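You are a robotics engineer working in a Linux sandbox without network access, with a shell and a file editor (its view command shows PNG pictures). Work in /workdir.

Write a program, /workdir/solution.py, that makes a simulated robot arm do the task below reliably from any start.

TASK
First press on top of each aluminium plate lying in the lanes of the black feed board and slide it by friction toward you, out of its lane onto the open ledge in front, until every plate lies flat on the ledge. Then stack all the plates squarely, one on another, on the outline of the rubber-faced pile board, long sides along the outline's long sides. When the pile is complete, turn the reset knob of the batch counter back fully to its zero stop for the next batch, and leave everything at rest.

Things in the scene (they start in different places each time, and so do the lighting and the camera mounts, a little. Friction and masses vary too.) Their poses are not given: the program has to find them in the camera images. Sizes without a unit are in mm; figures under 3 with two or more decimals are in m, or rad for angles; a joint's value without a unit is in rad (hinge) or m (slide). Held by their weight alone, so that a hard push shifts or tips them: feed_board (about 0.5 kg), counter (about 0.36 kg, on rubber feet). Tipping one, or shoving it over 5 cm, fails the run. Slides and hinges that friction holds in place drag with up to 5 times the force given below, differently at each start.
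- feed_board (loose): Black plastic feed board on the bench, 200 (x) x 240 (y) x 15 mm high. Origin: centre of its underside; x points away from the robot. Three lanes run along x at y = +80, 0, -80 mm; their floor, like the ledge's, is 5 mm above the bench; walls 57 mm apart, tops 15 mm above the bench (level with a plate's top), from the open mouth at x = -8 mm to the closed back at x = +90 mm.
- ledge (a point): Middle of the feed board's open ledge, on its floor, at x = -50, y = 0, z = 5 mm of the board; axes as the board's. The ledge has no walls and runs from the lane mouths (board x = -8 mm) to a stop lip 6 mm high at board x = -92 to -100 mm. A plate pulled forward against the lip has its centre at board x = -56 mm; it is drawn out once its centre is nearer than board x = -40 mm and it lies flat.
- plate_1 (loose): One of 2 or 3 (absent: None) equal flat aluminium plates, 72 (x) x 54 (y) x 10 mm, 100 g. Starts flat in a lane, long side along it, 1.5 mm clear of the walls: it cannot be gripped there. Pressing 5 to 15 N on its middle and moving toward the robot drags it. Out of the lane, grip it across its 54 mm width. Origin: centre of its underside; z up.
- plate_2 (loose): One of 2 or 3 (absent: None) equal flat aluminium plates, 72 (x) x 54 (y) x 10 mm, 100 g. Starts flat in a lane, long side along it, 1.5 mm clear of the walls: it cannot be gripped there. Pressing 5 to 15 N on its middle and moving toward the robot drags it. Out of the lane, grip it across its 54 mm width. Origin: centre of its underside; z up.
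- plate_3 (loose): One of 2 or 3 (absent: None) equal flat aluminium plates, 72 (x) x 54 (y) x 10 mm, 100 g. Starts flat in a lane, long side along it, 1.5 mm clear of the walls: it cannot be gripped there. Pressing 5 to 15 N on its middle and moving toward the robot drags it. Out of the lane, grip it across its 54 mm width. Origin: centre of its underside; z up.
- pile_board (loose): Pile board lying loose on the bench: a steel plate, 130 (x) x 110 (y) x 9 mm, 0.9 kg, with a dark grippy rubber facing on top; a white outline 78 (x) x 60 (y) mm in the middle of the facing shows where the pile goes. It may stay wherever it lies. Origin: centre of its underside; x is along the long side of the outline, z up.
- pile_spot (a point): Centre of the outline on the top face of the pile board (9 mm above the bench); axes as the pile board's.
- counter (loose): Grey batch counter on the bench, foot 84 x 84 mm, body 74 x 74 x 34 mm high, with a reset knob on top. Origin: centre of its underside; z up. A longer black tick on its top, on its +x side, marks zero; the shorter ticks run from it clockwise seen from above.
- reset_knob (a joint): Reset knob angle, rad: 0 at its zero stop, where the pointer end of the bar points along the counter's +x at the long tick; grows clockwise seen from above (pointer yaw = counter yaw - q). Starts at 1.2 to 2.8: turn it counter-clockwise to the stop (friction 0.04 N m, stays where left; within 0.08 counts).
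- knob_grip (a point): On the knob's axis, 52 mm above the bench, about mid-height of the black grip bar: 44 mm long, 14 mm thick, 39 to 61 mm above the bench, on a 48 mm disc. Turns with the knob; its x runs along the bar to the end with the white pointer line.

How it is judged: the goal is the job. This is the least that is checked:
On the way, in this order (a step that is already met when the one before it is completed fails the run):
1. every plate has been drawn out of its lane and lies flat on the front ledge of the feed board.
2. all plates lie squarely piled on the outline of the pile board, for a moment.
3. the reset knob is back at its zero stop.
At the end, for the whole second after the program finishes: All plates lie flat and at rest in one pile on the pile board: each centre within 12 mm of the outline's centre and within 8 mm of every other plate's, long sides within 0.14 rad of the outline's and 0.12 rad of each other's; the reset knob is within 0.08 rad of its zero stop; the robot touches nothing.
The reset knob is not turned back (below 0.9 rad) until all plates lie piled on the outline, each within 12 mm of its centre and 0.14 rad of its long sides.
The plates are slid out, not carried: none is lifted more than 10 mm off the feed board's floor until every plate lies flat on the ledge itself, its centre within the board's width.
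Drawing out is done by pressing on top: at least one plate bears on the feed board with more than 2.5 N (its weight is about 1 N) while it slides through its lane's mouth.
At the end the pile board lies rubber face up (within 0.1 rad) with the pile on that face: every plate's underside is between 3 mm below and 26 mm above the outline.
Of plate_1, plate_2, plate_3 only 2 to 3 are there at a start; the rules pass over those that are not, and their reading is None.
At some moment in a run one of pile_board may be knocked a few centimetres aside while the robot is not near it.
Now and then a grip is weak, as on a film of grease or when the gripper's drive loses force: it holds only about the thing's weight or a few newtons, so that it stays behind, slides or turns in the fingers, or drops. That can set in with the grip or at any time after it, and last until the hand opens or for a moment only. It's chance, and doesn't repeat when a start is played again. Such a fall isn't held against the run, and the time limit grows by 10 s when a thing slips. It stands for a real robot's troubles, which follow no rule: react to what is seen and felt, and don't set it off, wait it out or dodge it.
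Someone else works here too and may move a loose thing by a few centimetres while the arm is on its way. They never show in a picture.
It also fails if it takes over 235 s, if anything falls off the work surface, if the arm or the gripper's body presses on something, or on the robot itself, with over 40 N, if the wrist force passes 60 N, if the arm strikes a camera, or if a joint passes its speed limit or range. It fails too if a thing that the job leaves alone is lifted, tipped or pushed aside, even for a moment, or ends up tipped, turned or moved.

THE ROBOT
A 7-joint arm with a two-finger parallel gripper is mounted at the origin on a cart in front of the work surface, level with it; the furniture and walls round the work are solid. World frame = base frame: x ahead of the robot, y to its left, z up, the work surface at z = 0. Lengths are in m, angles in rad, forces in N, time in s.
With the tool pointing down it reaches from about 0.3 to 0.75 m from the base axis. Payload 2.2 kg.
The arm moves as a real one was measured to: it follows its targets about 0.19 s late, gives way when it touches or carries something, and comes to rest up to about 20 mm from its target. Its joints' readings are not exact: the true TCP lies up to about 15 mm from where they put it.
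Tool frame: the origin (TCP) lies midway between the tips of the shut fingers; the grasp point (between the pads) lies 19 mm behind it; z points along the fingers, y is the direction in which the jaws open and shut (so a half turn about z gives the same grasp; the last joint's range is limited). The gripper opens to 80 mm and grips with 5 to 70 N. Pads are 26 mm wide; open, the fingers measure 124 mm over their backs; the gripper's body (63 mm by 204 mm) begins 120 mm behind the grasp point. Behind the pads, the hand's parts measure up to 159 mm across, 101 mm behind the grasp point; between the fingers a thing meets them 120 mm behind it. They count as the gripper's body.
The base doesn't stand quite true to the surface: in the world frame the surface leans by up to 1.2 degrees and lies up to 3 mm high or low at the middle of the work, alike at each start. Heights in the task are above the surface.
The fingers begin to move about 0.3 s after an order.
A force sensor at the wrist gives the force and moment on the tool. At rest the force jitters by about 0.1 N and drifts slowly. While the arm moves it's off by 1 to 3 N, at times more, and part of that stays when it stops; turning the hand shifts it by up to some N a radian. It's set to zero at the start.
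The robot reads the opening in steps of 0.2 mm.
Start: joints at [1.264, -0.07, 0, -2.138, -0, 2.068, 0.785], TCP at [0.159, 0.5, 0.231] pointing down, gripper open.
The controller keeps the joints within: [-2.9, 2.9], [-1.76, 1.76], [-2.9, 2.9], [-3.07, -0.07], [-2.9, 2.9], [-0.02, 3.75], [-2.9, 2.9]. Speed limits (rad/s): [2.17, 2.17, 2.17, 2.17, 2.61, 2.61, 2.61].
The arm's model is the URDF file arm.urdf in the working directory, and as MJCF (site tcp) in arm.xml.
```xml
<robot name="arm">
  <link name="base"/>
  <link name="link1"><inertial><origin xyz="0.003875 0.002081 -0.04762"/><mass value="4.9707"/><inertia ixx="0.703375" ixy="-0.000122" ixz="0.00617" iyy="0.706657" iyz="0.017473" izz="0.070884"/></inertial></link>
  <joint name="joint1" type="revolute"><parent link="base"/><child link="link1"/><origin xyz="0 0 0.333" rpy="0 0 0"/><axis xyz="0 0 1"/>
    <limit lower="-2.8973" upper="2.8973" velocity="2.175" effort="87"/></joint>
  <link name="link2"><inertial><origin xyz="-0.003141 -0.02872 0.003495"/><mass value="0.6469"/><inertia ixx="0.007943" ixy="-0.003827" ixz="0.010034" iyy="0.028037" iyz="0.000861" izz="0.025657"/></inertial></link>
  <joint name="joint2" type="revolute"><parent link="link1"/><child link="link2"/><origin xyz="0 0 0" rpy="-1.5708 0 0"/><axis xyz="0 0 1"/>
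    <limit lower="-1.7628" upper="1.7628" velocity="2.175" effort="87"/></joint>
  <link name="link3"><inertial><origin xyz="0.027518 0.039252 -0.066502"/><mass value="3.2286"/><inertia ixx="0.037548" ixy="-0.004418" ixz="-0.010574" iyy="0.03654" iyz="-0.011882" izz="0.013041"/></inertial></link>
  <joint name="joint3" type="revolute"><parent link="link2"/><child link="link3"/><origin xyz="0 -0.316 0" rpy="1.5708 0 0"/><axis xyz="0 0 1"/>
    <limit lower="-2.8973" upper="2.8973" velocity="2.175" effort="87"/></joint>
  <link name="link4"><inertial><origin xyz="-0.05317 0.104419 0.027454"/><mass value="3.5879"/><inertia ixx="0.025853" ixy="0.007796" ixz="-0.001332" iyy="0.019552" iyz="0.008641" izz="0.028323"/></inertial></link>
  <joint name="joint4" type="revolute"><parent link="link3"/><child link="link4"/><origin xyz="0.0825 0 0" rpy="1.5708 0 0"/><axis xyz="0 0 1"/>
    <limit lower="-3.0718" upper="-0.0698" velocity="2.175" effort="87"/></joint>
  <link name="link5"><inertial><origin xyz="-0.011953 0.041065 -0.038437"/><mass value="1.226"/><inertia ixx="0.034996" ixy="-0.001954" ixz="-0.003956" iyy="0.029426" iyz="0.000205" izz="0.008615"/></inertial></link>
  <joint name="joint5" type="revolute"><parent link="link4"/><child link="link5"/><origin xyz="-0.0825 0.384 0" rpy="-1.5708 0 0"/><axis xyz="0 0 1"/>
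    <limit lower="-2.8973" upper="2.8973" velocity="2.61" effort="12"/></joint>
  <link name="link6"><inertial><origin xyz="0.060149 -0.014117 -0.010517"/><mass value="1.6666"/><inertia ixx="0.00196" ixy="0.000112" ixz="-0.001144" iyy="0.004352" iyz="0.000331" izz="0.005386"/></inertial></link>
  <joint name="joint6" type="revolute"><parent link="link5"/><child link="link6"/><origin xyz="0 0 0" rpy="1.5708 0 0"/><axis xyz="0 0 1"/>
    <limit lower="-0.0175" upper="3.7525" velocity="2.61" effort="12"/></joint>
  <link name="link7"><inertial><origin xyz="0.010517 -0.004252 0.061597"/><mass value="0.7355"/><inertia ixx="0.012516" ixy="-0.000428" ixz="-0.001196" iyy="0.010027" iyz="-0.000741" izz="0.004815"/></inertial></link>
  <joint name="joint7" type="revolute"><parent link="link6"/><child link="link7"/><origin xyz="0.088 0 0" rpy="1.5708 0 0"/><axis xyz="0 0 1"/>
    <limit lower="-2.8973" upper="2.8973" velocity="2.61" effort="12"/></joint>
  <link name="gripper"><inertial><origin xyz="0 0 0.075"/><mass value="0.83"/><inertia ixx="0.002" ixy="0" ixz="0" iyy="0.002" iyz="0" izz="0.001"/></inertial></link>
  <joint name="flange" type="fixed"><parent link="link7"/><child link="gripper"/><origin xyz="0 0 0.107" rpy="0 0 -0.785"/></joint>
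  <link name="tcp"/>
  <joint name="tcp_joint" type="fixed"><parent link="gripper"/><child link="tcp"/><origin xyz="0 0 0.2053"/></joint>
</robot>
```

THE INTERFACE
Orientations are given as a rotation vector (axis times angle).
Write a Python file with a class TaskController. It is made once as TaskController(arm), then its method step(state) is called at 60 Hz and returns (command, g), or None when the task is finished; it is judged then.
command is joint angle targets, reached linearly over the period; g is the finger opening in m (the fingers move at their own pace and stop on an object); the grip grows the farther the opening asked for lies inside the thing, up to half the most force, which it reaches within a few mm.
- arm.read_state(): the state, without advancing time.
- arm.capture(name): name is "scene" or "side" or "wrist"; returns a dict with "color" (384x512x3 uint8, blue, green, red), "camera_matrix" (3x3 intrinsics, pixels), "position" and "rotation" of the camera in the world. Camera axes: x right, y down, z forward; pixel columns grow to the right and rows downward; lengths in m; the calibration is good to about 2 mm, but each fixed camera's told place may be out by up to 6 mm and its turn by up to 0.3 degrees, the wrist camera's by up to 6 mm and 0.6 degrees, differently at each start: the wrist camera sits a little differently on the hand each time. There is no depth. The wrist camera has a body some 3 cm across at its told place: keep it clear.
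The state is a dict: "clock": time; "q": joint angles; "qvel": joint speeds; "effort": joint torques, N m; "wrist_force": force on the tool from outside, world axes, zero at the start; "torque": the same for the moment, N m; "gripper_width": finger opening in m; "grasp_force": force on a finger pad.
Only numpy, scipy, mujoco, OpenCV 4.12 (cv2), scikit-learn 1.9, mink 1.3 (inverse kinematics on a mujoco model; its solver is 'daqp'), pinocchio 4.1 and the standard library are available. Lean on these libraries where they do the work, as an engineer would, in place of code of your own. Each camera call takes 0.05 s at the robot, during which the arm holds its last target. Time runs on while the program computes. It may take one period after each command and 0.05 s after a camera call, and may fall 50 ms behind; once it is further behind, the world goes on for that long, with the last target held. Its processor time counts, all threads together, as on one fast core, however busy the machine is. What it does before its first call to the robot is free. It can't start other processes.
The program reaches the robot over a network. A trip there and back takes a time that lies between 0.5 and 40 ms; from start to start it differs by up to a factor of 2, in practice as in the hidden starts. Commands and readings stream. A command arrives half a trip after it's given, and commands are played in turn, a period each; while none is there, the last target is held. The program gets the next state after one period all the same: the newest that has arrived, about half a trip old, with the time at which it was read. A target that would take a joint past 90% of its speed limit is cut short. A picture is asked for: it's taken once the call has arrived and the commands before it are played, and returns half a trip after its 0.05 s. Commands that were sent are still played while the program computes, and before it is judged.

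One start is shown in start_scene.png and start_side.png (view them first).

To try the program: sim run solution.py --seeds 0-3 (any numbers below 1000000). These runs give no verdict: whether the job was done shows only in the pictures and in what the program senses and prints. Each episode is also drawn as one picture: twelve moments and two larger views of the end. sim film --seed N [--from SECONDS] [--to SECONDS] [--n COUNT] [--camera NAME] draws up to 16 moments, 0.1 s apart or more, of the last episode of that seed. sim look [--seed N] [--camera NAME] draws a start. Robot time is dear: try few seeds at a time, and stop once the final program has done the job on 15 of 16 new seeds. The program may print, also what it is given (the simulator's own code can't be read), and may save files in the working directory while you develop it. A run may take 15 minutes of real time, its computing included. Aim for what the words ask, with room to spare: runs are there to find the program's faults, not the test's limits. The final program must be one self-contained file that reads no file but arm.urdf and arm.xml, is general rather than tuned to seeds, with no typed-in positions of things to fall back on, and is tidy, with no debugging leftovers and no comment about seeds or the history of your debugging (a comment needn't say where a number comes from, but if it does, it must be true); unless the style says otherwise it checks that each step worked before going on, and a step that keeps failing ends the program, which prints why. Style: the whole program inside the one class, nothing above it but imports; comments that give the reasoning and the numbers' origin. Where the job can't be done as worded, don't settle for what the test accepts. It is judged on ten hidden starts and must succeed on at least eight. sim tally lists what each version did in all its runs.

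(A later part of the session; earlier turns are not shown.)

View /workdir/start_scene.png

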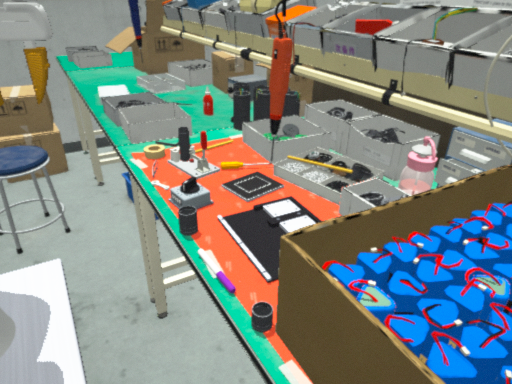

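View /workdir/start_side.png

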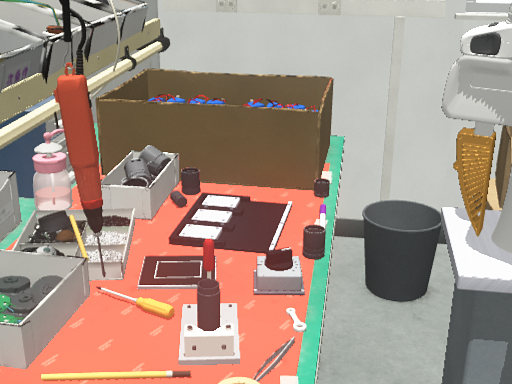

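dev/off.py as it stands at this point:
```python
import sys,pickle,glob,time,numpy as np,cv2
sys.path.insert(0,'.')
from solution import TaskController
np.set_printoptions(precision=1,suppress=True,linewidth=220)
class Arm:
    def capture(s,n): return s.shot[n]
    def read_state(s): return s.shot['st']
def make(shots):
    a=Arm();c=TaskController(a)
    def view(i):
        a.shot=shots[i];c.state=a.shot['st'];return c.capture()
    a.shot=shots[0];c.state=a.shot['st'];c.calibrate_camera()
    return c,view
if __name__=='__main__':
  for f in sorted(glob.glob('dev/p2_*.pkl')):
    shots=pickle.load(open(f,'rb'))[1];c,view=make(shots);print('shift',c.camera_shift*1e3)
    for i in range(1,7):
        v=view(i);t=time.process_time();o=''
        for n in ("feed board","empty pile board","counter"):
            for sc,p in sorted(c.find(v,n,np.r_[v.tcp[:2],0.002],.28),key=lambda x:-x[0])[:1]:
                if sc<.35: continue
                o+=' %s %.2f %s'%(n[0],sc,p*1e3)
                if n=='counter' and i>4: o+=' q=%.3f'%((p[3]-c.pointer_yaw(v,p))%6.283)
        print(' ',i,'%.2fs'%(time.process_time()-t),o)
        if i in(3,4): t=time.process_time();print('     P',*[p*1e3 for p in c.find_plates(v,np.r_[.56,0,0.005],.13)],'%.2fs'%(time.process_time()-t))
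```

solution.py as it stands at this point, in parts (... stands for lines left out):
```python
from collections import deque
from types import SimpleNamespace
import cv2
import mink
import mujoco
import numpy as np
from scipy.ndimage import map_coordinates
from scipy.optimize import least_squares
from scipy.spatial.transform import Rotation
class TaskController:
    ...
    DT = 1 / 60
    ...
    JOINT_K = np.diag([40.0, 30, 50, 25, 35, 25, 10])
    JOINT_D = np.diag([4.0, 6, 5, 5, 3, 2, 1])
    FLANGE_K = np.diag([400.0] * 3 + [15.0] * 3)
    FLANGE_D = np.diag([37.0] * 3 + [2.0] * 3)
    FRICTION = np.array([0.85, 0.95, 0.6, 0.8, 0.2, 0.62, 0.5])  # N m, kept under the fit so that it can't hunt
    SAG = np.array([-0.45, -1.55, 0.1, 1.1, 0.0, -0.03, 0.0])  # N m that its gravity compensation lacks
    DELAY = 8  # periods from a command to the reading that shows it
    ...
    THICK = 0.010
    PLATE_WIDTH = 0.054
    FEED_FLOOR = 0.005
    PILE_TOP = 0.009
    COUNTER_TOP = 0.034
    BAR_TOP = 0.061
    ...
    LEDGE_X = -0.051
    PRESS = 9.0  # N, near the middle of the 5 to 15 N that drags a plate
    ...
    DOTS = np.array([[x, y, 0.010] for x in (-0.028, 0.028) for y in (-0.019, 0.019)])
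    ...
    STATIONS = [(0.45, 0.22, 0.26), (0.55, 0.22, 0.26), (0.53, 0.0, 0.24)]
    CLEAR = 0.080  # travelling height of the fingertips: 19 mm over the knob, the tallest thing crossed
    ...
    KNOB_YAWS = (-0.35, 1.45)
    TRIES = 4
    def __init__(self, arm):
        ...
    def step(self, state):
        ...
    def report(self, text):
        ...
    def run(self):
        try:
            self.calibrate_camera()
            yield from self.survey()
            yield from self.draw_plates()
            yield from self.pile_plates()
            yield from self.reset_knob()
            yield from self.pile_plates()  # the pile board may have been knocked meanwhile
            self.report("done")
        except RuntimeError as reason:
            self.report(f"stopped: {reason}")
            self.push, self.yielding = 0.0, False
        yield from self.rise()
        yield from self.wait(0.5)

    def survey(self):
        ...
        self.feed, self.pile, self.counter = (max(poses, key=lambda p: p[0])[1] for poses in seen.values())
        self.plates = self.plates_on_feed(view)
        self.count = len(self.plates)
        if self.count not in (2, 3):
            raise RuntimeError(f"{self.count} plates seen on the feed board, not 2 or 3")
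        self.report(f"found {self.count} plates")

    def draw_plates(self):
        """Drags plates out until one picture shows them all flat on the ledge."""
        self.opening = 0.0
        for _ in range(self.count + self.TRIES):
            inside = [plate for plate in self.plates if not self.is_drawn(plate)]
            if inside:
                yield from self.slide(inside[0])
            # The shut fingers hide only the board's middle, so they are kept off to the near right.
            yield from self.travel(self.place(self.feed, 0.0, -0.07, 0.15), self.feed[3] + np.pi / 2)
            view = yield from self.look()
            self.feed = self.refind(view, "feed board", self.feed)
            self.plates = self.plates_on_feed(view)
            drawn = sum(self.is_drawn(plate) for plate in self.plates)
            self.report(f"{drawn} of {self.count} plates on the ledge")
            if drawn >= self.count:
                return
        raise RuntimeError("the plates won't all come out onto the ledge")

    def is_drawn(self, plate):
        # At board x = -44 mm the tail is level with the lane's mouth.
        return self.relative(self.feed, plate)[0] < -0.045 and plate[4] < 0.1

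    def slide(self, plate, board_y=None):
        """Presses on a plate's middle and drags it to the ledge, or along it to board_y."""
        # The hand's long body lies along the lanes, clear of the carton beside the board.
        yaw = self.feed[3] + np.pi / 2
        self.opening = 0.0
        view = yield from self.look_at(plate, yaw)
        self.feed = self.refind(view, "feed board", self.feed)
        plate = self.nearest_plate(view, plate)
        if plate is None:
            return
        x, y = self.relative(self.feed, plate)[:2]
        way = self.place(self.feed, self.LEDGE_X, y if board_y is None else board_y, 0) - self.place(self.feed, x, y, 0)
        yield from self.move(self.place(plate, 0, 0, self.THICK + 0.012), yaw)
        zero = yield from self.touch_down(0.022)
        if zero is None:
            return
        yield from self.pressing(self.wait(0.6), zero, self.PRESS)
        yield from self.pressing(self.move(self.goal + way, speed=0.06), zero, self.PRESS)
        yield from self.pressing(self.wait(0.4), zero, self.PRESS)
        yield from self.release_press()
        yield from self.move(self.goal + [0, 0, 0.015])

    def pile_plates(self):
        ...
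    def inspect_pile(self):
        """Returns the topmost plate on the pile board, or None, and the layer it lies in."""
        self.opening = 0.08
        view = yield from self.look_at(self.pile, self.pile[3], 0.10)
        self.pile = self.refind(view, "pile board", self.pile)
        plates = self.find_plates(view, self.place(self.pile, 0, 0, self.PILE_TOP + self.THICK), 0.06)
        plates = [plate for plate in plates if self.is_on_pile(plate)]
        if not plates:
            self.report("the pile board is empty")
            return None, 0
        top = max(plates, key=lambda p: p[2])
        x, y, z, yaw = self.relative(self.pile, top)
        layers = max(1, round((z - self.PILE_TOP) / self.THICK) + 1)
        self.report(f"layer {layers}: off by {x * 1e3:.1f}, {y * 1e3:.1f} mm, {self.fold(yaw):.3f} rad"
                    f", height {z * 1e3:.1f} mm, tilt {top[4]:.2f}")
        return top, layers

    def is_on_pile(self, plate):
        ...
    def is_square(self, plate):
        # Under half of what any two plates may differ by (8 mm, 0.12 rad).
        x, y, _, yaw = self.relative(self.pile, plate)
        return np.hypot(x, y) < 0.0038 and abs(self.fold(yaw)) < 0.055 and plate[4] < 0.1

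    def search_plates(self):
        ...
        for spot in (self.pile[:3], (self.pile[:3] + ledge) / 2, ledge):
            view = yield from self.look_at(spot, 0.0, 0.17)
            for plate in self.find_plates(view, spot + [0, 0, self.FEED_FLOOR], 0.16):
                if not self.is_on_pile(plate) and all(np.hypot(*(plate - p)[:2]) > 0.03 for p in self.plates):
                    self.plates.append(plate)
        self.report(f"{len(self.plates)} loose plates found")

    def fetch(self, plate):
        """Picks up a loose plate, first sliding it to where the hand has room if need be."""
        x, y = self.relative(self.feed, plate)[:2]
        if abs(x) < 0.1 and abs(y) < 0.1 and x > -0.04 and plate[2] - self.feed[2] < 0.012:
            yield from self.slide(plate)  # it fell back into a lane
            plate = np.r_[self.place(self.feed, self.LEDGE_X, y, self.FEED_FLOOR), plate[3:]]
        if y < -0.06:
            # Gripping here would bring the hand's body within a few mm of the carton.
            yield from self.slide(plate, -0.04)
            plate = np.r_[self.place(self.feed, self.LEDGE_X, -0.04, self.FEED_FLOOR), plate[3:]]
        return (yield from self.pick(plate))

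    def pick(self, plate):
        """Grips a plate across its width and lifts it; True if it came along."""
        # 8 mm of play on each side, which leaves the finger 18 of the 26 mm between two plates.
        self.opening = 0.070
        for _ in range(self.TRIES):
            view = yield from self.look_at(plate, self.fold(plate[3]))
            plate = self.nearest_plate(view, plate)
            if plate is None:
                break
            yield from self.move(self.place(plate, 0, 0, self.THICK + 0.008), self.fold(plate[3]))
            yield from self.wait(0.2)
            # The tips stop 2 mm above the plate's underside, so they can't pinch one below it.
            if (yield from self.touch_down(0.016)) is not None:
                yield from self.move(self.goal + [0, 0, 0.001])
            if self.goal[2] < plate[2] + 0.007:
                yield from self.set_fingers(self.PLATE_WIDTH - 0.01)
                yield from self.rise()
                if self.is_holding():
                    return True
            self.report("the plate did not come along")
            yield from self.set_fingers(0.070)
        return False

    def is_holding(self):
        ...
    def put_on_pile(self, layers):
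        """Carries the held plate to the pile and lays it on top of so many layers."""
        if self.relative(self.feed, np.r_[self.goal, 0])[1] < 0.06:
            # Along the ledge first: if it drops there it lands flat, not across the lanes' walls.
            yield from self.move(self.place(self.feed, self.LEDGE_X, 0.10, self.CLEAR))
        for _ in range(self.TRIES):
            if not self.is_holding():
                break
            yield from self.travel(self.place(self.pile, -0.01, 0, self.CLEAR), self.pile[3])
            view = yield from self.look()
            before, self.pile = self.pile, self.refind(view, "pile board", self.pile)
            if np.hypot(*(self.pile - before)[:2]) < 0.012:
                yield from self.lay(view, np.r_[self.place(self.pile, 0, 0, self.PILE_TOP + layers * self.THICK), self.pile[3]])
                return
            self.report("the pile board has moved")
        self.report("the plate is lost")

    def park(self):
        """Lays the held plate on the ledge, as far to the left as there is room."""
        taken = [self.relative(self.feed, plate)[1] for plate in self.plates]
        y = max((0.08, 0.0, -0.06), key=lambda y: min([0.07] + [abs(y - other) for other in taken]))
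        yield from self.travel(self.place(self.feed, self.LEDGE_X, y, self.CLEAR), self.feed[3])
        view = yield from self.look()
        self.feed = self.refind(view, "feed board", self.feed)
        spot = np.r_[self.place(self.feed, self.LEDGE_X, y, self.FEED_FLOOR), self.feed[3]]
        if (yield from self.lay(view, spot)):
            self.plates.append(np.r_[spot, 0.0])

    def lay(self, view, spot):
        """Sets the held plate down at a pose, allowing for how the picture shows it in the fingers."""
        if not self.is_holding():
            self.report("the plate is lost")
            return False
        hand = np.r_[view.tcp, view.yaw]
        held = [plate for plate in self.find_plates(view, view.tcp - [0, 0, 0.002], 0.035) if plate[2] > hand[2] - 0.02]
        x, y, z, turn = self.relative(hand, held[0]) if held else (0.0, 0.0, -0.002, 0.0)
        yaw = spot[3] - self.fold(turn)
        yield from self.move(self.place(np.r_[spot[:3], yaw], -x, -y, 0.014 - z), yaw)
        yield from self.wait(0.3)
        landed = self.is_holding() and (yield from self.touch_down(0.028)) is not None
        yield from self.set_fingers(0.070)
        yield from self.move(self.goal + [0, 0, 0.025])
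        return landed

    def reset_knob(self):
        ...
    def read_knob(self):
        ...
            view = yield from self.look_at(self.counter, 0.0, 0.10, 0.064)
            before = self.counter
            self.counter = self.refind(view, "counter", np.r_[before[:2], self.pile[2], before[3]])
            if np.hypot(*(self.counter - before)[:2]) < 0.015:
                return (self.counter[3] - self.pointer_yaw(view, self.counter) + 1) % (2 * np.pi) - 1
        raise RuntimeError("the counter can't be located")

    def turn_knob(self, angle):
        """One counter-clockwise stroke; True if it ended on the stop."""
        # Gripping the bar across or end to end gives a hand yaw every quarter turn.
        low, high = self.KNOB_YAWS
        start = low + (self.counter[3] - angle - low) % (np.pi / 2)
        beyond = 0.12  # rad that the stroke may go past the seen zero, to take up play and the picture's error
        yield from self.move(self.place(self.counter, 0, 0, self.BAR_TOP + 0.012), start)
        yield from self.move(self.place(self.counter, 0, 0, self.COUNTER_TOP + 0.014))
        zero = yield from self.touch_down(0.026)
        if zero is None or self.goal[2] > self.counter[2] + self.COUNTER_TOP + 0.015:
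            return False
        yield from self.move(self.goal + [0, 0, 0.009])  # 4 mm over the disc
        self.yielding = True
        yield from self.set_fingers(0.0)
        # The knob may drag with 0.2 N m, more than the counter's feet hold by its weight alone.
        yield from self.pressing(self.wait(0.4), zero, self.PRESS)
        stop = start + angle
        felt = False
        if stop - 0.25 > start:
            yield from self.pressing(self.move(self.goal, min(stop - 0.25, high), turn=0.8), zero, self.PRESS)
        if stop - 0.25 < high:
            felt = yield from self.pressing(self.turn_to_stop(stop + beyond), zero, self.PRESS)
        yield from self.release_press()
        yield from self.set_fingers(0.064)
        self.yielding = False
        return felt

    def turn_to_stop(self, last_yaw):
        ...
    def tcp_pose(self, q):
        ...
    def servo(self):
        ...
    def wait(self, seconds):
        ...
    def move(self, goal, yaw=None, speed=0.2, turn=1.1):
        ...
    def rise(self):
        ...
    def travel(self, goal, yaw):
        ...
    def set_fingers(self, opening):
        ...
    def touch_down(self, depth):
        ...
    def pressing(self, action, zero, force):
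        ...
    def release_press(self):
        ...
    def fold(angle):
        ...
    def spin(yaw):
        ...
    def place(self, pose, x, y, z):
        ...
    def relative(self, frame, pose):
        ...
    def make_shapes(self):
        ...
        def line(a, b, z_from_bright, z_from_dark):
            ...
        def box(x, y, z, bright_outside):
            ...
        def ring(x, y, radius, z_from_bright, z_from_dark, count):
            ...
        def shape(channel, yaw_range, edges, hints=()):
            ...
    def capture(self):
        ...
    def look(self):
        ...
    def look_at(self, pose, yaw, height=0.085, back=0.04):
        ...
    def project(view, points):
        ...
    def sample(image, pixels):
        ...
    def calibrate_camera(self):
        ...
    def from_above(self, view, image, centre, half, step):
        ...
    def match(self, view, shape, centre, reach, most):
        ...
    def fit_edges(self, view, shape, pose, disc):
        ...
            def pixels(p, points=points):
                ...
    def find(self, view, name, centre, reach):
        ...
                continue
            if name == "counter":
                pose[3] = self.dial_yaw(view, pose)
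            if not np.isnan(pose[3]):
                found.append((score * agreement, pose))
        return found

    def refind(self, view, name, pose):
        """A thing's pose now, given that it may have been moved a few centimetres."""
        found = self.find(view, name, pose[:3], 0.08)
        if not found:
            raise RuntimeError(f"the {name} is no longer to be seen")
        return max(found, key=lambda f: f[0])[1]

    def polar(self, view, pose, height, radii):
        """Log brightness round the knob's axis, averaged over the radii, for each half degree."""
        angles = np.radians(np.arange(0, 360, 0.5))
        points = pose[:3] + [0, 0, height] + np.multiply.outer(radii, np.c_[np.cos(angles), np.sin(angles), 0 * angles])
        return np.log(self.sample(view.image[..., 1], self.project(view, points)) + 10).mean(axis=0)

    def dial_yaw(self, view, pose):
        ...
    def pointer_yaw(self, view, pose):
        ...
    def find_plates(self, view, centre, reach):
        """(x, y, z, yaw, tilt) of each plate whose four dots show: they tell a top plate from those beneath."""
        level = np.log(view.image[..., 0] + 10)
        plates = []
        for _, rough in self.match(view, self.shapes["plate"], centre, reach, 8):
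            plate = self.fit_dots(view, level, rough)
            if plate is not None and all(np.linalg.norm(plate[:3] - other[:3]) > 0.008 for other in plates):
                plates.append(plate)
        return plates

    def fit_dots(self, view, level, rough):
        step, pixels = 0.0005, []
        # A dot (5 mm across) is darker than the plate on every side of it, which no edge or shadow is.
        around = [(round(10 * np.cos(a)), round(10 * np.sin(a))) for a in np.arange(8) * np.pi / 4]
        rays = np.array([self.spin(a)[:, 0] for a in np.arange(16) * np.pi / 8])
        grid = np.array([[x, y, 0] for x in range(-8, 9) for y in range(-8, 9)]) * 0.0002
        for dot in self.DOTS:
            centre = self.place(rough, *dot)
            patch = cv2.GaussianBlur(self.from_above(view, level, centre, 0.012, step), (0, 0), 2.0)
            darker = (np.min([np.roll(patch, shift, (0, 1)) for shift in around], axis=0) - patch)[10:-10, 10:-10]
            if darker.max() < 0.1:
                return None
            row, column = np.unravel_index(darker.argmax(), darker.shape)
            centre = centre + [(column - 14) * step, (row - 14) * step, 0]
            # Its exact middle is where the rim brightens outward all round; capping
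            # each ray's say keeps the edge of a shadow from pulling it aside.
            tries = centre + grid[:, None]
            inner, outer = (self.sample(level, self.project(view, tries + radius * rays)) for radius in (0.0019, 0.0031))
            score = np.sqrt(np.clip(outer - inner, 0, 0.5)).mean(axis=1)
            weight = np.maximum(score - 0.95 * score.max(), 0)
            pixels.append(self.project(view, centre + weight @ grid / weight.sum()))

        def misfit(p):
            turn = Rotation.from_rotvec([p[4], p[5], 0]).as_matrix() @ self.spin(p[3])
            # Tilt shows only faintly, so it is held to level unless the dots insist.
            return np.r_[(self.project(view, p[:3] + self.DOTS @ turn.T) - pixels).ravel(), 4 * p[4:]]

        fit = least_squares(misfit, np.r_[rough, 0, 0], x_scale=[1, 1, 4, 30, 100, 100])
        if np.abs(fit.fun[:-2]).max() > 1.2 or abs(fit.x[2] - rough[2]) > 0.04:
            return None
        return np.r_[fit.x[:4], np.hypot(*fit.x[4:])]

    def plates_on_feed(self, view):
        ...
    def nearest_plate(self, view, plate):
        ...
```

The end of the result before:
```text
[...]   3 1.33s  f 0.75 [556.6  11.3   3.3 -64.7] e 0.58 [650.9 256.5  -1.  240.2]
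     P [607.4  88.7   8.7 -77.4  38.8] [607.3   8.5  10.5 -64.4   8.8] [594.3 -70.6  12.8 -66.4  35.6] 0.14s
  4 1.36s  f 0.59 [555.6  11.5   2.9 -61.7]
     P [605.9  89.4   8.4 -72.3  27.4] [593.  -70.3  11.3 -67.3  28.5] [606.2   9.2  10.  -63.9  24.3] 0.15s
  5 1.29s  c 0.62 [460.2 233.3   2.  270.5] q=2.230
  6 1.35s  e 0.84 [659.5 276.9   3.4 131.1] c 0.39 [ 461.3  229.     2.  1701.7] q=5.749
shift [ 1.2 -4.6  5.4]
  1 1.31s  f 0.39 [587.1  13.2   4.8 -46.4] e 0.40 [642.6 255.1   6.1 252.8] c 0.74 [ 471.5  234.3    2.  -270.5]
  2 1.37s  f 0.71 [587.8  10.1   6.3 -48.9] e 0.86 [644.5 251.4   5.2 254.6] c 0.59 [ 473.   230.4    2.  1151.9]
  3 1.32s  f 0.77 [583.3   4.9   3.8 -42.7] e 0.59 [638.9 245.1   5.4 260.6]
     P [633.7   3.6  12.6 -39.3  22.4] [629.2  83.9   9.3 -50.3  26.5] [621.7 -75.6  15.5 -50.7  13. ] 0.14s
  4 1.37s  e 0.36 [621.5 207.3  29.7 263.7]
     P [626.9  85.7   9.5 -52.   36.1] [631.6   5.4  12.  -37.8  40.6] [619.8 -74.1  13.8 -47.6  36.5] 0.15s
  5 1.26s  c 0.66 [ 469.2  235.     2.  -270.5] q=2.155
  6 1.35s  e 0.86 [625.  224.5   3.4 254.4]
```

```bash
cd /workdir; cat > dev/wrap.txt <<'E'


import pickle, time
Base = TaskController
class TaskController(Base):
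    def __init__(s, arm):
        super().__init__(arm); s.log=[]; s.shots=[]
    def capture(s):
        real=s.arm; rec={}
        class A:
            def capture(_,n): rec[n]=real.capture(n); return rec[n]
            def read_state(_): rec['st']=real.read_state(); return rec['st']
        s.arm=A(); v=super().capture(); s.arm=real
        s.shots.append(rec); return v
    def touch_down(s,depth):
        z=s.goal[2]; r=yield from super().touch_down(depth)
        s.report('   touch %s after %.1f of %.1f'%(r is not None,(z-s.goal[2])*1e3,depth*1e3)); return r
    def nearest_plate(s,view,plate):
        p=super().nearest_plate(view,plate)
        s.report('   plate %s'%(None if p is None else np.round(np.r_[s.relative(s.feed,p),p[4]]*1e3,1))); return p
    def step(s,st):
        r=super().step(st)
        s.log.append((st,s.tcp_pose(st['q'])[0],s.goal.copy(),s.yaw,s.push,s.opening))
        if r is None:
            f='dev/r_%d.pkl'%(time.time()*1000%1e8); print(f); pickle.dump((s.log,s.shots),open(f,'wb'))
        return r
E
cat > dev/go.sh <<'E'
cd /workdir; cat solution.py dev/wrap.txt > dev/w.py; sim run dev/w.py --seeds $1
E
time sh dev/go.sh 4
```

```text
seed 4: ran (45.85 s, 7.33 s of it while the program computed)
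  peaks (forces smoothed over 0.04 s; joint_speed as a share of its limit): {'wrist_N': 10.13, 'joint_speed': 0.78}
  printed:
      9.2 s  found 3 plates
     12.9 s     plate [ 48.3  79.7   4.1 -10.3  22.2]
     15.2 s     touch True after 10.0 of 22.0
     20.8 s  0 of 3 plates on the ledge
     22.4 s     plate [51.4  4.6  4.8 15.5 33.9]
     24.8 s     touch True after 10.2 of 22.0
     30.3 s  1 of 3 plates on the ledge
     31.9 s     plate [ 46.9 -80.3   5.3   0.8  49.1]
     34.3 s     touch True after 10.3 of 22.0
     39.6 s  1 of 3 plates on the ledge
     40.7 s  1 of 3 plates on the ledge
     41.7 s  1 of 3 plates on the ledge
     42.7 s  1 of 3 plates on the ledge
     43.7 s  1 of 3 plates on the ledge
     43.7 s  stopped: the plates won't all come out onto the ledge
    dev/r_20305964.pkl
seed 4 drawn, picture: /workdir/pics/film_17_4.png
1 run

real	0m43.504s
user	0m0.026s
sys	0m0.008s
```

```bash
cd /workdir; cat > dev/show.py <<'E'
import sys,pickle,numpy as np,cv2
log,shots=pickle.load(open(sys.argv[1],'rb'))
a,b=(float(x) for x in sys.argv[2:4])
ims=[]
for s in shots:
    if a<=s['st']['clock']<=b:
        im=s['wrist']['color'].copy();cv2.putText(im,'%.1f'%s['st']['clock'],(5,375),0,.8,(0,255,255),2);ims.append(im)
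ims=ims[:16]
while len(ims)%4: ims.append(ims[0]*0)
cv2.imwrite('dev/o.png',np.vstack([np.hstack(ims[i:i+4]) for i in range(0,len(ims),4)]))
E
cat > dev/tr.py <<'E'
import sys,pickle,numpy as np
np.set_printoptions(precision=1,suppress=True,linewidth=220,floatmode='fixed')
log,shots=pickle.load(open(sys.argv[1],'rb'))
a,b=(float(x) for x in sys.argv[2:4]);n=int(sys.argv[4])
for st,p,g,y,push,o in log[::n]:
    if a<=st['clock']<=b: print('%.2f'%st['clock'],p*1e3,g*1e3,'yaw %.3f q7 %.3f push %.1f'%(y,st['q'][6],push),'F',st['wrist_force'],'Mz %.3f w %.1f/%.0f gf %.1f'%(st['torque'][2],st['gripper_width']*1e3,o*1e3,st['grasp_force']))
E
python dev/show.py dev/r_20305964.pkl 6 41; python dev/tr.py dev/r_20305964.pkl 14 19 6
```

View /workdir/dev/o.png

```text
14.09 [638.5  63.1  30.3] [637.9  62.9  30.1] yaw 1.492 q7 -0.608 push 0.0 F [ 0.8 -0.3  0.1] Mz 0.003 w 0.4/0 gf 0.0
14.19 [638.5  63.1  30.4] [637.9  62.9  29.8] yaw 1.492 q7 -0.608 push 0.0 F [ 0.6 -0.4  0.0] Mz 0.004 w 0.4/0 gf 0.0
14.29 [638.5  63.1  30.4] [637.9  62.9  28.5] yaw 1.492 q7 -0.608 push 0.0 F [ 0.5 -0.6 -0.1] Mz -0.001 w 0.4/0 gf 0.0
14.39 [638.4  63.1  30.0] [637.9  62.9  26.6] yaw 1.492 q7 -0.608 push 0.0 F [ 0.5 -0.5  0.3] Mz 0.004 w 0.4/0 gf 0.0
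14.49 [638.3  63.0  28.3] [637.9  62.9  24.6] yaw 1.492 q7 -0.608 push 0.0 F [ 0.3 -0.9  0.5] Mz 0.006 w 0.4/0 gf 0.0
14.59 [638.2  63.0  25.9] [637.9  62.9  22.6] yaw 1.492 q7 -0.608 push 0.0 F [ 0.2 -0.7  0.3] Mz 0.001 w 0.4/0 gf 0.0
14.69 [638.2  63.0  23.5] [637.9  62.9  20.6] yaw 1.492 q7 -0.608 push 0.0 F [ 0.3 -0.3 -0.2] Mz 0.006 w 0.4/0 gf 0.0
14.79 [638.1  63.0  21.2] [637.9  62.9  18.6] yaw 1.492 q7 -0.608 push 0.0 F [ 0.5 -0.7 -0.1] Mz 0.001 w 0.4/0 gf 0.0
14.89 [638.2  63.0  20.1] [637.9  62.9  17.3] yaw 1.492 q7 -0.608 push 0.0 F [-0.4 -0.6  4.5] Mz -0.003 w 0.4/0 gf 2.2
14.99 [638.4  63.1  20.2] [637.9  62.9  18.3] yaw 1.492 q7 -0.608 push 0.0 F [-0.9 -0.5  4.4] Mz 0.002 w 0.4/0 gf 2.4
15.09 [638.7  63.1  20.4] [637.9  62.9  19.8] yaw 1.492 q7 -0.608 push 0.0 F [-0.4 -0.8  2.4] Mz -0.003 w 0.4/0 gf 1.1
15.19 [638.7  63.1  20.5] [637.9  62.9  20.1] yaw 1.492 q7 -0.608 push 0.3 F [-0.1 -0.7  1.7] Mz -0.007 w 0.4/0 gf 0.9
15.29 [638.7  63.1  20.4] [637.9  62.9  20.1] yaw 1.492 q7 -0.608 push 2.3 F [-0.1 -0.6  1.9] Mz -0.003 w 0.4/0 gf 1.0
15.39 [638.6  63.1  20.4] [637.9  62.9  20.1] yaw 1.492 q7 -0.608 push 4.3 F [ 0.7 -0.7  2.6] Mz 0.004 w 0.4/0 gf 1.3
15.49 [638.4  63.1  20.2] [637.9  62.9  20.1] yaw 1.492 q7 -0.608 push 5.8 F [ 1.3 -0.3  3.4] Mz 0.001 w 0.4/0 gf 1.7
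15.59 [638.3  63.0  20.1] [637.9  62.9  20.1] yaw 1.492 q7 -0.608 push 6.6 F [ 2.0 -0.4  4.3] Mz 0.005 w 0.4/0 gf 2.2
15.69 [638.2  63.0  20.0] [637.9  62.9  20.1] yaw 1.492 q7 -0.608 push 7.3 F [ 1.8 -0.3  5.1] Mz -0.000 w 0.4/0 gf 2.5
15.79 [638.1  63.0  20.0] [637.9  62.9  20.1] yaw 1.492 q7 -0.608 push 7.9 F [ 2.1 -0.3  5.6] Mz -0.004 w 0.4/0 gf 2.7
15.89 [638.0  63.0  19.9] [637.5  62.9  20.1] yaw 1.492 q7 -0.608 push 8.4 F [ 2.4 -0.4  6.0] Mz -0.006 w 0.4/0 gf 3.0
15.99 [637.9  63.0  19.8] [636.0  63.1  20.1] yaw 1.492 q7 -0.608 push 8.8 F [ 2.3 -0.4  6.8] Mz -0.002 w 0.4/0 gf 3.5
16.09 [637.9  63.1  19.6] [632.7  63.3  20.1] yaw 1.492 q7 -0.608 push 9.1 F [ 1.4 -0.9  9.9] Mz 0.002 w 0.4/0 gf 5.1
16.19 [637.6  63.1  19.7] [627.4  63.7  20.1] yaw 1.492 q7 -0.608 push 9.0 F [ 2.8 -0.8  8.7] Mz -0.008 w 0.4/0 gf 4.3
16.29 [635.6  63.4  19.6] [620.0  64.3  20.1] yaw 1.492 q7 -0.607 push 9.0 F [ 3.0 -0.9  9.1] Mz -0.005 w 0.4/0 gf 4.6
16.39 [630.1  64.0  19.5] [610.8  65.0  20.1] yaw 1.492 q7 -0.605 push 9.0 F [ 3.4 -0.4  9.2] Mz -0.007 w 0.4/0 gf 4.6
16.49 [621.7  65.0  19.4] [600.4  65.8  20.1] yaw 1.492 q7 -0.603 push 9.0 F [ 2.9 -1.1  9.4] Mz -0.004 w 0.4/0 gf 4.5
16.59 [611.4  66.0  19.3] [589.3  66.7  20.1] yaw 1.492 q7 -0.599 push 9.0 F [ 3.5 -2.1  8.4] Mz -0.003 w 0.4/0 gf 4.5
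16.69 [600.0  67.0  19.1] [578.2  67.5  20.1] yaw 1.492 q7 -0.596 push 9.1 F [ 3.6 -1.0  8.6] Mz -0.004 w 0.4/0 gf 4.4
16.79 [588.3  67.8  18.9] [567.6  68.3  20.1] yaw 1.492 q7 -0.592 push 9.2 F [ 2.5 -0.5  9.2] Mz 0.002 w 0.4/0 gf 4.3
16.89 [577.0  68.6  18.8] [558.2  69.1  20.1] yaw 1.492 q7 -0.589 push 9.2 F [ 2.7 -0.2  8.8] Mz -0.005 w 0.4/0 gf 4.3
16.99 [566.8  69.5  18.6] [550.5  69.6  20.1] yaw 1.492 q7 -0.585 push 9.2 F [ 2.8 -0.0  8.6] Mz 0.010 w 0.4/0 gf 4.2
17.09 [558.3  70.4  18.5] [544.8  70.1  20.1] yaw 1.492 q7 -0.582 push 9.3 F [3.0 0.1 8.3] Mz 0.006 w 0.4/0 gf 4.2
17.19 [551.6  71.0  18.4] [541.1  70.4  20.1] yaw 1.492 q7 -0.580 push 9.4 F [2.7 0.2 8.6] Mz 0.018 w 0.4/0 gf 4.2
17.29 [546.9  71.3  18.3] [539.4  70.5  20.1] yaw 1.492 q7 -0.578 push 9.5 F [ 2.4 -0.1  8.6] Mz 0.011 w 0.4/0 gf 4.2
17.39 [544.2  71.3  18.3] [538.9  70.5  20.1] yaw 1.492 q7 -0.577 push 9.6 F [ 2.7 -0.2  8.8] Mz 0.011 w 0.4/0 gf 4.3
17.49 [542.9  71.2  18.3] [538.9  70.5  20.1] yaw 1.492 q7 -0.577 push 9.7 F [2.9 0.0 8.4] Mz 0.005 w 0.4/0 gf 4.3
17.59 [542.4  71.1  18.3] [538.9  70.5  20.1] yaw 1.492 q7 -0.577 push 9.8 F [3.0 0.1 8.6] Mz 0.003 w 0.4/0 gf 4.3
17.69 [542.0  71.0  18.2] [538.9  70.5  20.1] yaw 1.492 q7 -0.577 push 9.8 F [3.2 0.0 8.7] Mz 0.005 w 0.4/0 gf 4.3
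17.79 [541.5  71.0  18.2] [538.9  70.5  20.1] yaw 1.492 q7 -0.577 push 9.9 F [3.1 0.1 8.7] Mz 0.003 w 0.4/0 gf 4.4
17.89 [541.1  70.9  18.2] [538.9  70.5  20.1] yaw 1.492 q7 -0.576 push 7.8 F [3.0 0.2 8.8] Mz 0.000 w 0.4/0 gf 4.4
17.99 [540.8  70.9  18.3] [538.9  70.5  20.1] yaw 1.492 q7 -0.576 push 3.5 F [3.0 0.1 8.3] Mz 0.002 w 0.4/0 gf 4.3
18.09 [540.4  70.8  18.6] [538.9  70.5  20.1] yaw 1.492 q7 -0.576 push 0.0 F [ 2.2 -0.4  4.8] Mz 0.008 w 0.4/0 gf 2.4
18.19 [539.0  70.7  19.0] [538.9  70.5  21.7] yaw 1.492 q7 -0.576 push 0.0 F [ 1.1 -0.5  1.1] Mz 0.005 w 0.4/0 gf 0.6
18.29 [536.9  70.4  19.7] [538.9  70.5  26.6] yaw 1.492 q7 -0.576 push 0.0 F [ 0.2 -0.7 -1.3] Mz 0.002 w 0.4/0 gf 0.0
18.39 [535.4  70.2  23.3] [538.9  70.5  32.2] yaw 1.492 q7 -0.576 push 0.0 F [ 0.3 -1.0 -0.5] Mz 0.003 w 0.4/0 gf 0.0
18.49 [535.2  70.1  29.2] [538.9  70.5  34.9] yaw 1.492 q7 -0.576 push 0.0 F [ 0.3 -0.5  0.3] Mz -0.002 w 0.4/0 gf 0.0
18.59 [535.1  70.1  33.2] [538.9  70.5  35.3] yaw 1.492 q7 -0.576 push 0.0 F [ 0.1 -0.6  0.4] Mz 0.007 w 0.4/0 gf 0.0
18.69 [535.1  70.1  33.8] [538.9  70.5  38.7] yaw 1.492 q7 -0.576 push 0.0 F [ 0.1 -0.6 -0.3] Mz 0.001 w 0.4/0 gf 0.0
18.79 [535.5  70.2  35.4] [538.9  70.5  47.8] yaw 1.492 q7 -0.576 push 0.0 F [ 0.2 -0.6 -1.2] Mz 0.005 w 0.4/0 gf 0.0
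18.89 [535.8  70.2  42.7] [538.9  70.5  60.7] yaw 1.492 q7 -0.576 push 0.0 F [ 0.1 -1.3 -0.6] Mz 0.004 w 0.4/0 gf 0.0
18.99 [536.2  70.3  55.2] [538.9  70.5  73.1] yaw 1.492 q7 -0.576 push 0.0 F [ 0.6 -0.6  0.4] Mz 0.001 w 0.4/0 gf 0.0
```

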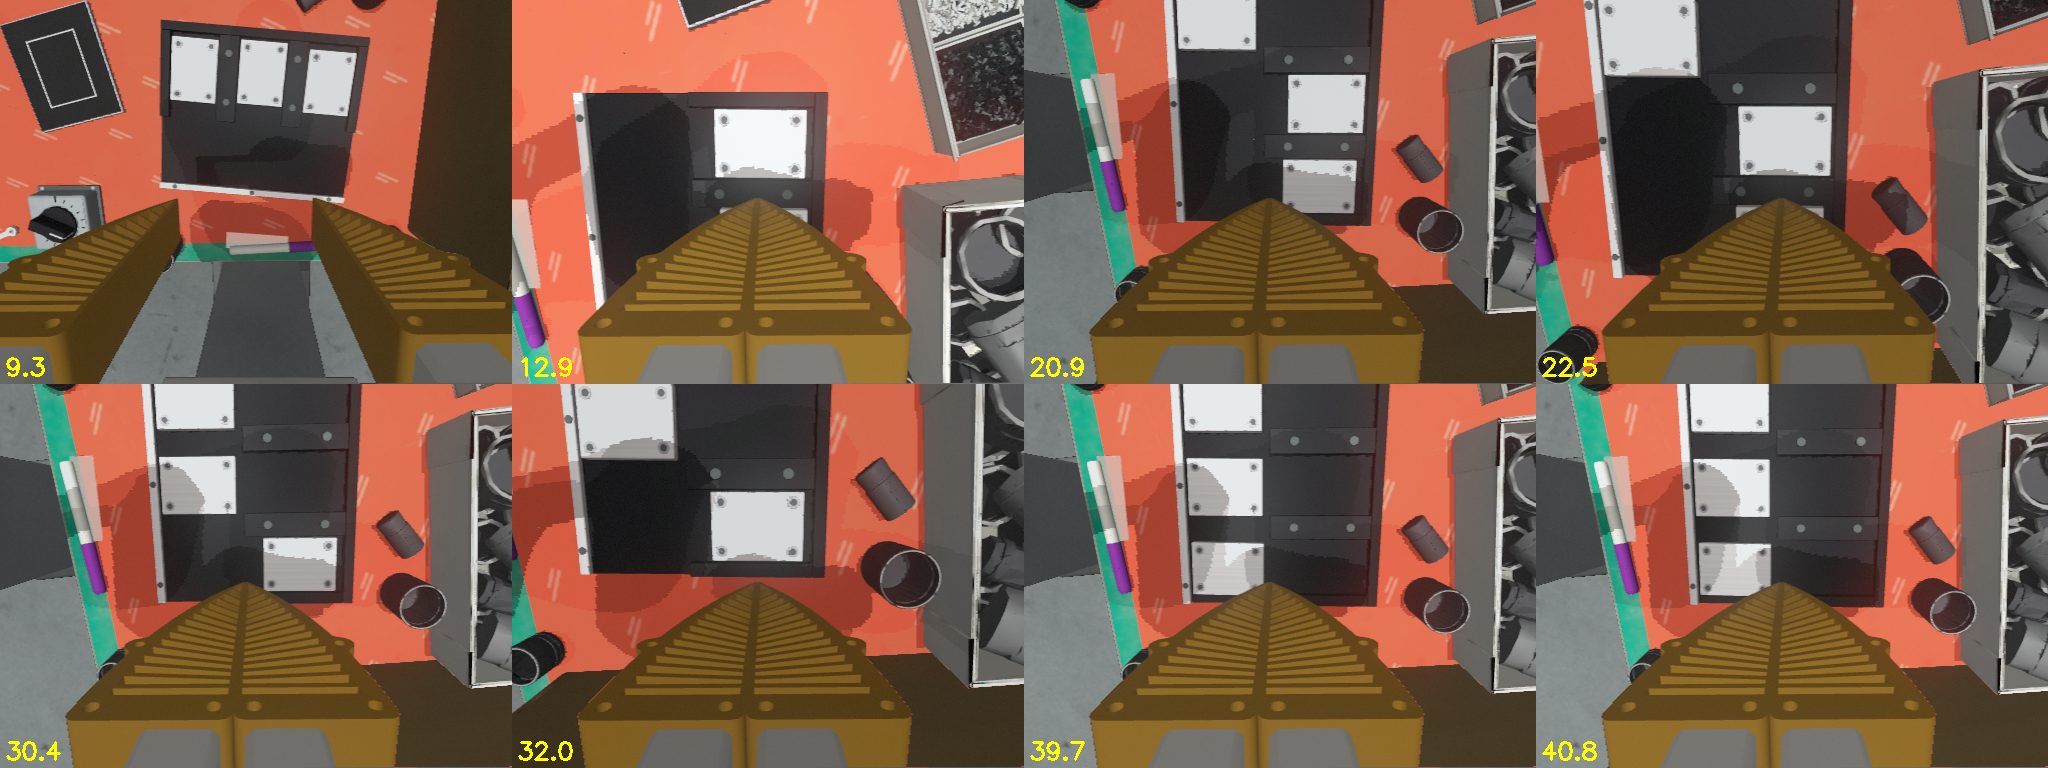

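```bash
cd /workdir; cat > dev/q1.py <<'E'
from off import *
log,shots=pickle.load(open(sys.argv[1],'rb'));c,view=make(shots);print(c.camera_shift*1e3)
for i in range(3,len(shots)):
    v=view(i);f=c.find(v,'feed board',np.r_[.57,0,0],.1)
    if not f: continue
    s,c.feed=max(f,key=lambda x:x[0])
    print('%.1f'%shots[i]['st']['clock'],'%.2f'%s,c.feed*1e3,*[np.r_[c.relative(c.feed,p),p[4]]*1e3 for p in c.plates_on_feed(v)])
E
python dev/q1.py dev/r_20305964.pkl
```

```text
[ 0.1 -1.3 -2. ]
9.3 0.83 [584.4 -10.4   4.9 -79.2] [48.3 80.7  4.9 -8.7 38.7] [50.2  0.4  8.2 -5.1 23.8] [ 45.9 -79.1   8.9  -1.3  37.2]
12.9 0.35 [583.6 -12.9   4.3 -77. ] [48.3 79.7  3.8 -9.9 23.6]
20.9 0.43 [580.6 -14.1   5.4 -79.1] [50.7  0.5  5.   0.8 14. ]
22.5 0.29 [585.2  41.6   0.1 -75. ] [-50.8  20.5   4.7 -16.5  45.2] [ 50.5 -56.2   9.6  -6.8  30.7]
30.4 0.42 [580.5 -14.4   5.2 -80. ] [-51.1  -1.    2.6  -9.7  39.3] [ 46.6 -79.2   6.8  -1.   44.9]
32.0 0.40 [578.  -14.5   5.9 -83.8] [-51.3  -2.7  -0.3  -3.2  44.3] [ 46.9 -80.3   5.3   1.   47.3]
39.7 0.41 [580.6 -14.4   5.1 -78.8] [-51.1  -0.8   2.2 -13.7  40. ]
40.8 0.40 [580.5 -14.5   5.1 -80.8] [-51.1  -1.    2.7 -10.6  36.8]
41.8 0.39 [580.6 -14.4   5.1 -82. ] [-51.1  -1.2   2.9  -9.   38.2]
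42.8 0.40 [580.5 -14.6   5.  -80. ] [-50.9  -0.9   3.4 -11.   45.5]
43.8 0.40 [580.5 -14.6   5.2 -80.5] [-51.1  -0.8   2.5 -12.2  33.2]
```

```bash
cd /workdir; python - <<'E'
s=open('solution.py').read()
def rep(a,b,n=1):
    global s
    assert s.count(a)>=1,a
    s=s.replace(a,b)
def between(a,b,new):
    global s
    i=s.index(a);j=s.index(b,i);s=s[:i]+new+s[j:]
between("    def draw_plates(self):","        yield from self.move(self.place(plate, 0, 0, self.THICK + 0.012), yaw)",'''    def draw_plates(self):
        """Drags plates out until one picture shows them all on the ledge."""
        for _ in range(self.TRIES):
            for plate in self.plates:
                if not self.is_drawn(plate) and not (yield from self.slide(plate)):
                    break
            self.plates = yield from self.inspect_feed()
            drawn = sum(self.is_drawn(plate) for plate in self.plates)
            self.report(f"{drawn} of {self.count} plates on the ledge")
            if drawn >= self.count:
                return
        raise RuntimeError("the plates won't all come out onto the ledge")

    def inspect_feed(self):
        """Measures the feed board from high enough to see all of it and returns the plates on it."""
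        self.opening = 0.08
        self.feed, view = yield from self.locate("feed board", self.feed, self.feed[3], 0.21, 0.055)
        return self.plates_on_feed(view)

    def is_drawn(self, plate):
        # At board x = -44 mm its tail is level with the lane's mouth; well past -56 mm it would ride on the lip.
        return -0.060 < self.relative(self.feed, plate)[0] < -0.045

    def slide(self, plate, board_y=None):
        """Presses on a plate's middle and drags it to the ledge, or along it to board_y.

        The way is taken from the picture that showed plate and board together, so
        it is right wherever the fingers land. False if the plate is not as it was there.
        """
        x, y = self.relative(self.feed, plate)[:2]
        way = self.spin(self.feed[3]) @ [self.LEDGE_X - x, 0 if board_y is None else board_y - y, 0]
        # The hand's long body lies along the lanes, clear of the carton beside the board.
        yaw = self.feed[3] + np.pi / 2
        self.opening = 0.0
        view = yield from self.look_at(plate, yaw)
        before, plate = plate, self.nearest_plate(view, plate)
        if plate is None or np.hypot(*(plate - before)[:2]) > 0.012:
            return False
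''')
rep("""        if zero is None:
            return
        yield from self.pressing(self.wait(0.6)""","""        if zero is None:
            return False
        yield from self.pressing(self.wait(0.6)""")
rep("""        yield from self.move(self.goal + [0, 0, 0.015])
""","""        yield from self.rise()
        return True
""")
rep("""        view = yield from self.look_at(self.pile, self.pile[3], 0.10)
        self.pile = self.refind(view, "pile board", self.pile)
""","""        self.pile, view = yield from self.locate("pile board", self.pile, self.pile[3], 0.10, 0.04)
""")
rep(""", tilt {top[4]:.2f}""","")
rep(" and plate[4] < 0.1\n","\n")
between("    def fetch(self, plate):","    def pick(self",'''    def fetch(self, plate):
        """Picks up a loose plate, first sliding it to where the fingers and the hand have room."""
        for _ in range(self.TRIES):
            x, y, z, _ = self.relative(self.feed, plate)
            in_lane = -0.04 < x < 0.1 and abs(y) < 0.1 and z < 0.011  # one that was dropped
            # In front of the right-hand lane the hand's body would come within a few mm of the carton.
            if not in_lane and y > -0.06:
                return (yield from self.pick(plate))
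            plate = min((yield from self.inspect_feed()), key=lambda p: np.hypot(*(p - plate)[:2]), default=None)
            if plate is None:
                break
            y = self.relative(self.feed, plate)[1] if in_lane else -0.04
            if (yield from self.slide(plate, y)):
                plate = np.r_[self.place(self.feed, self.LEDGE_X, y, self.FEED_FLOOR), plate[3]]
        return False

''')
between("        for _ in range(self.TRIES):\n            if not self.is_holding():","    def park(",'''        if not self.is_holding():
            self.report("the plate is lost")
            return
        self.pile, view = yield from self.locate("pile board", self.pile, self.pile[3], self.CLEAR, 0.01)
        yield from self.lay(view, np.r_[self.place(self.pile, 0, 0, self.PILE_TOP + layers * self.THICK), self.pile[3]])

''')
rep("""        self.feed = self.refind(view, "feed board", self.feed)
        spot""","        spot")
rep("self.plates.append(np.r_[spot, 0.0])","self.plates.append(spot)")
between("        for _ in range(self.TRIES):\n            view = yield from self.look_at(self.counter","    def turn_knob",'''        self.counter[2] = self.pile[2]  # the bench's height, as last measured close by
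        self.counter, view = yield from self.locate("counter", self.counter, 0.0, 0.10, 0.064)
        return (self.counter[3] - self.pointer_yaw(view, self.counter) + 1) % (2 * np.pi) - 1

''')
between("    def refind(","    def polar(",'''    def locate(self, name, pose, yaw, height, back):
        """Goes to look at a thing, following it if it was moved; returns its pose and the picture."""
        lift = 0.0
        for _ in range(self.TRIES + 1):
            view = yield from self.look_at(pose, yaw, height + lift, back)
            found = self.find(view, name, pose[:3], 0.09)
            if found:
                before, pose = pose, max(found, key=lambda f: f[0])[1]
                if not lift and np.hypot(*(pose - before)[:2]) < 0.015:
                    return pose, view
            lift = 0.0 if found else lift + 0.04  # from higher up it shows more of itself, in another light
        raise RuntimeError(f"the {name} is no longer to be seen")

''')
rep('''"""(x, y, z, yaw, tilt) of each plate whose four dots show: they tell a top plate from those beneath."""''','''"""The pose of each plate whose dots show: unlike its edges, they tell a top plate from those beneath."""''')
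rep("step, pixels = 0.0005, []","step, dots, pixels = 0.0005, [], []")
rep("""            if darker.max() < 0.1:
                return None
""","""            if darker.max() < 0.1:
                continue
            dots.append(dot)
""")
rep("""
        def misfit(p):""","""        if len(dots) < 3:
            return None

        def misfit(p):""")
rep("p[:3] + self.DOTS @ turn.T","p[:3] + dots @ turn.T")
rep("return np.r_[fit.x[:4], np.hypot(*fit.x[4:])]","return fit.x[:4]")
open('solution.py','w').write(s)
E
sed -i 's/np.r_\[s.relative(s.feed,p),p\[4\]\]/s.relative(s.feed,p)/' dev/wrap.txt; sed -i 's/np.r_\[c.relative(c.feed,p),p\[4\]\]/c.relative(c.feed,p)/' dev/q1.py; python dev/q1.py dev/r_20305964.pkl; sh dev/go.sh 4
```

```text
[ 0.1 -1.3 -2. ]
9.3 0.83 [584.4 -10.4   4.9 -79.2] [48.3 80.7  4.9 -8.7] [50.2  0.4  8.2 -5.1] [ 45.9 -79.1   8.9  -1.3]
12.9 0.35 [583.6 -12.9   4.3 -77. ] [48.3 79.7  3.8 -9.9]
20.9 0.43 [580.6 -14.1   5.4 -79.1] [50.7  0.5  5.   0.8] [ 46.2 -79.4   7.9  -5.8]
22.5 0.29 [585.2  41.6   0.1 -75. ] [-50.8  20.5   4.7 -16.5] [ 50.5 -56.2   9.6  -6.8]
30.4 0.42 [580.5 -14.4   5.2 -80. ] [-51.1  -1.    2.6  -9.7] [ 46.6 -79.2   6.8  -1. ]
32.0 0.40 [578.  -14.5   5.9 -83.8] [-51.3  -2.7  -0.3  -3.2] [ 46.9 -80.3   5.3   1. ]
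39.7 0.41 [580.6 -14.4   5.1 -78.8] [-51.1  -0.8   2.2 -13.7] [-51.5 -81.2   3.1 -22. ]
40.8 0.40 [580.5 -14.5   5.1 -80.8] [-51.1  -1.    2.7 -10.6] [-50.7 -81.    5.  -17. ]
41.8 0.39 [580.6 -14.4   5.1 -82. ] [-51.1  -1.2   2.9  -9. ] [-50.9 -81.4   4.  -17. ]
42.8 0.40 [580.5 -14.6   5.  -80. ] [-50.9  -0.9   3.4 -11. ] [-50.9 -80.9   4.4 -18.3]
43.8 0.40 [580.5 -14.6   5.2 -80.5] [-51.1  -0.8   2.5 -12.2] [-50.9 -80.9   4.5 -17.7]
seed 4: ran (156.57 s, 8.79 s of it while the program computed)
  peaks (forces smoothed over 0.04 s; joint_speed as a share of its limit): {'wrist_N': 13.63, 'joint_speed': 0.81}
  printed:
      9.1 s  found 3 plates
     12.6 s     plate [47.6 77.4  3.2 -7.8]
     14.8 s     touch True after 10.0 of 22.0
     20.0 s     plate [47.7 -4.1  4.8 -3.4]
     22.3 s     touch True after 10.2 of 22.0
     27.5 s     plate [ 40.5 -85.1   6.3  -2.8]
     29.7 s     touch True after 10.3 of 22.0
     35.2 s  3 of 3 plates on the ledge
     37.1 s     plate [-49.9  80.8   3.1 -15.1]
     39.5 s     touch False after 16.0 of 16.0
     45.7 s     touch True after 15.8 of 28.0
     48.8 s  layer 1: off by 1.6, 0.2 mm, -0.001 rad, height 7.4 mm
     51.0 s     plate [-51.6  -0.5   3.3 -11.2]
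     53.5 s     touch False after 16.0 of 16.0
     60.5 s     touch True after 15.8 of 28.0
     63.6 s  layer 2: off by 1.9, -0.0 mm, -0.002 rad, height 18.3 mm
     68.0 s     plate [-55.6 -84.4   6.  -20.3]
     70.3 s     touch True after 10.7 of 22.0
     74.9 s     plate [-54.  -38.5   6.  -19.3]
     77.4 s     touch False after 16.0 of 16.0
     84.4 s     touch True after 15.8 of 28.0
     87.4 s  layer 3: off by 1.9, 0.2 mm, -0.001 rad, height 27.0 mm
     89.5 s  knob at 1.997 rad
     92.9 s     touch True after 16.4 of 26.0
     99.2 s  knob at 1.726 rad
    102.4 s     touch True after 17.1 of 26.0
    111.4 s  knob at -0.006 rad
    114.5 s     touch True after 16.9 of 26.0
    120.2 s  knob at -0.001 rad
    123.3 s     touch True after 16.9 of 26.0
    129.0 s  knob at -0.003 rad
    132.2 s     touch True after 16.8 of 26.0
    137.9 s  knob at -0.002 rad
    141.0 s     touch True after 16.8 of 26.0
    146.8 s  knob at 0.001 rad
    150.0 s     touch True after 16.8 of 26.0
    153.8 s  stopped: the knob won't go to its zero stop
    dev/r_20482966.pkl
seed 4 drawn, picture: /workdir/pics/film_18_4.png
1 run
```

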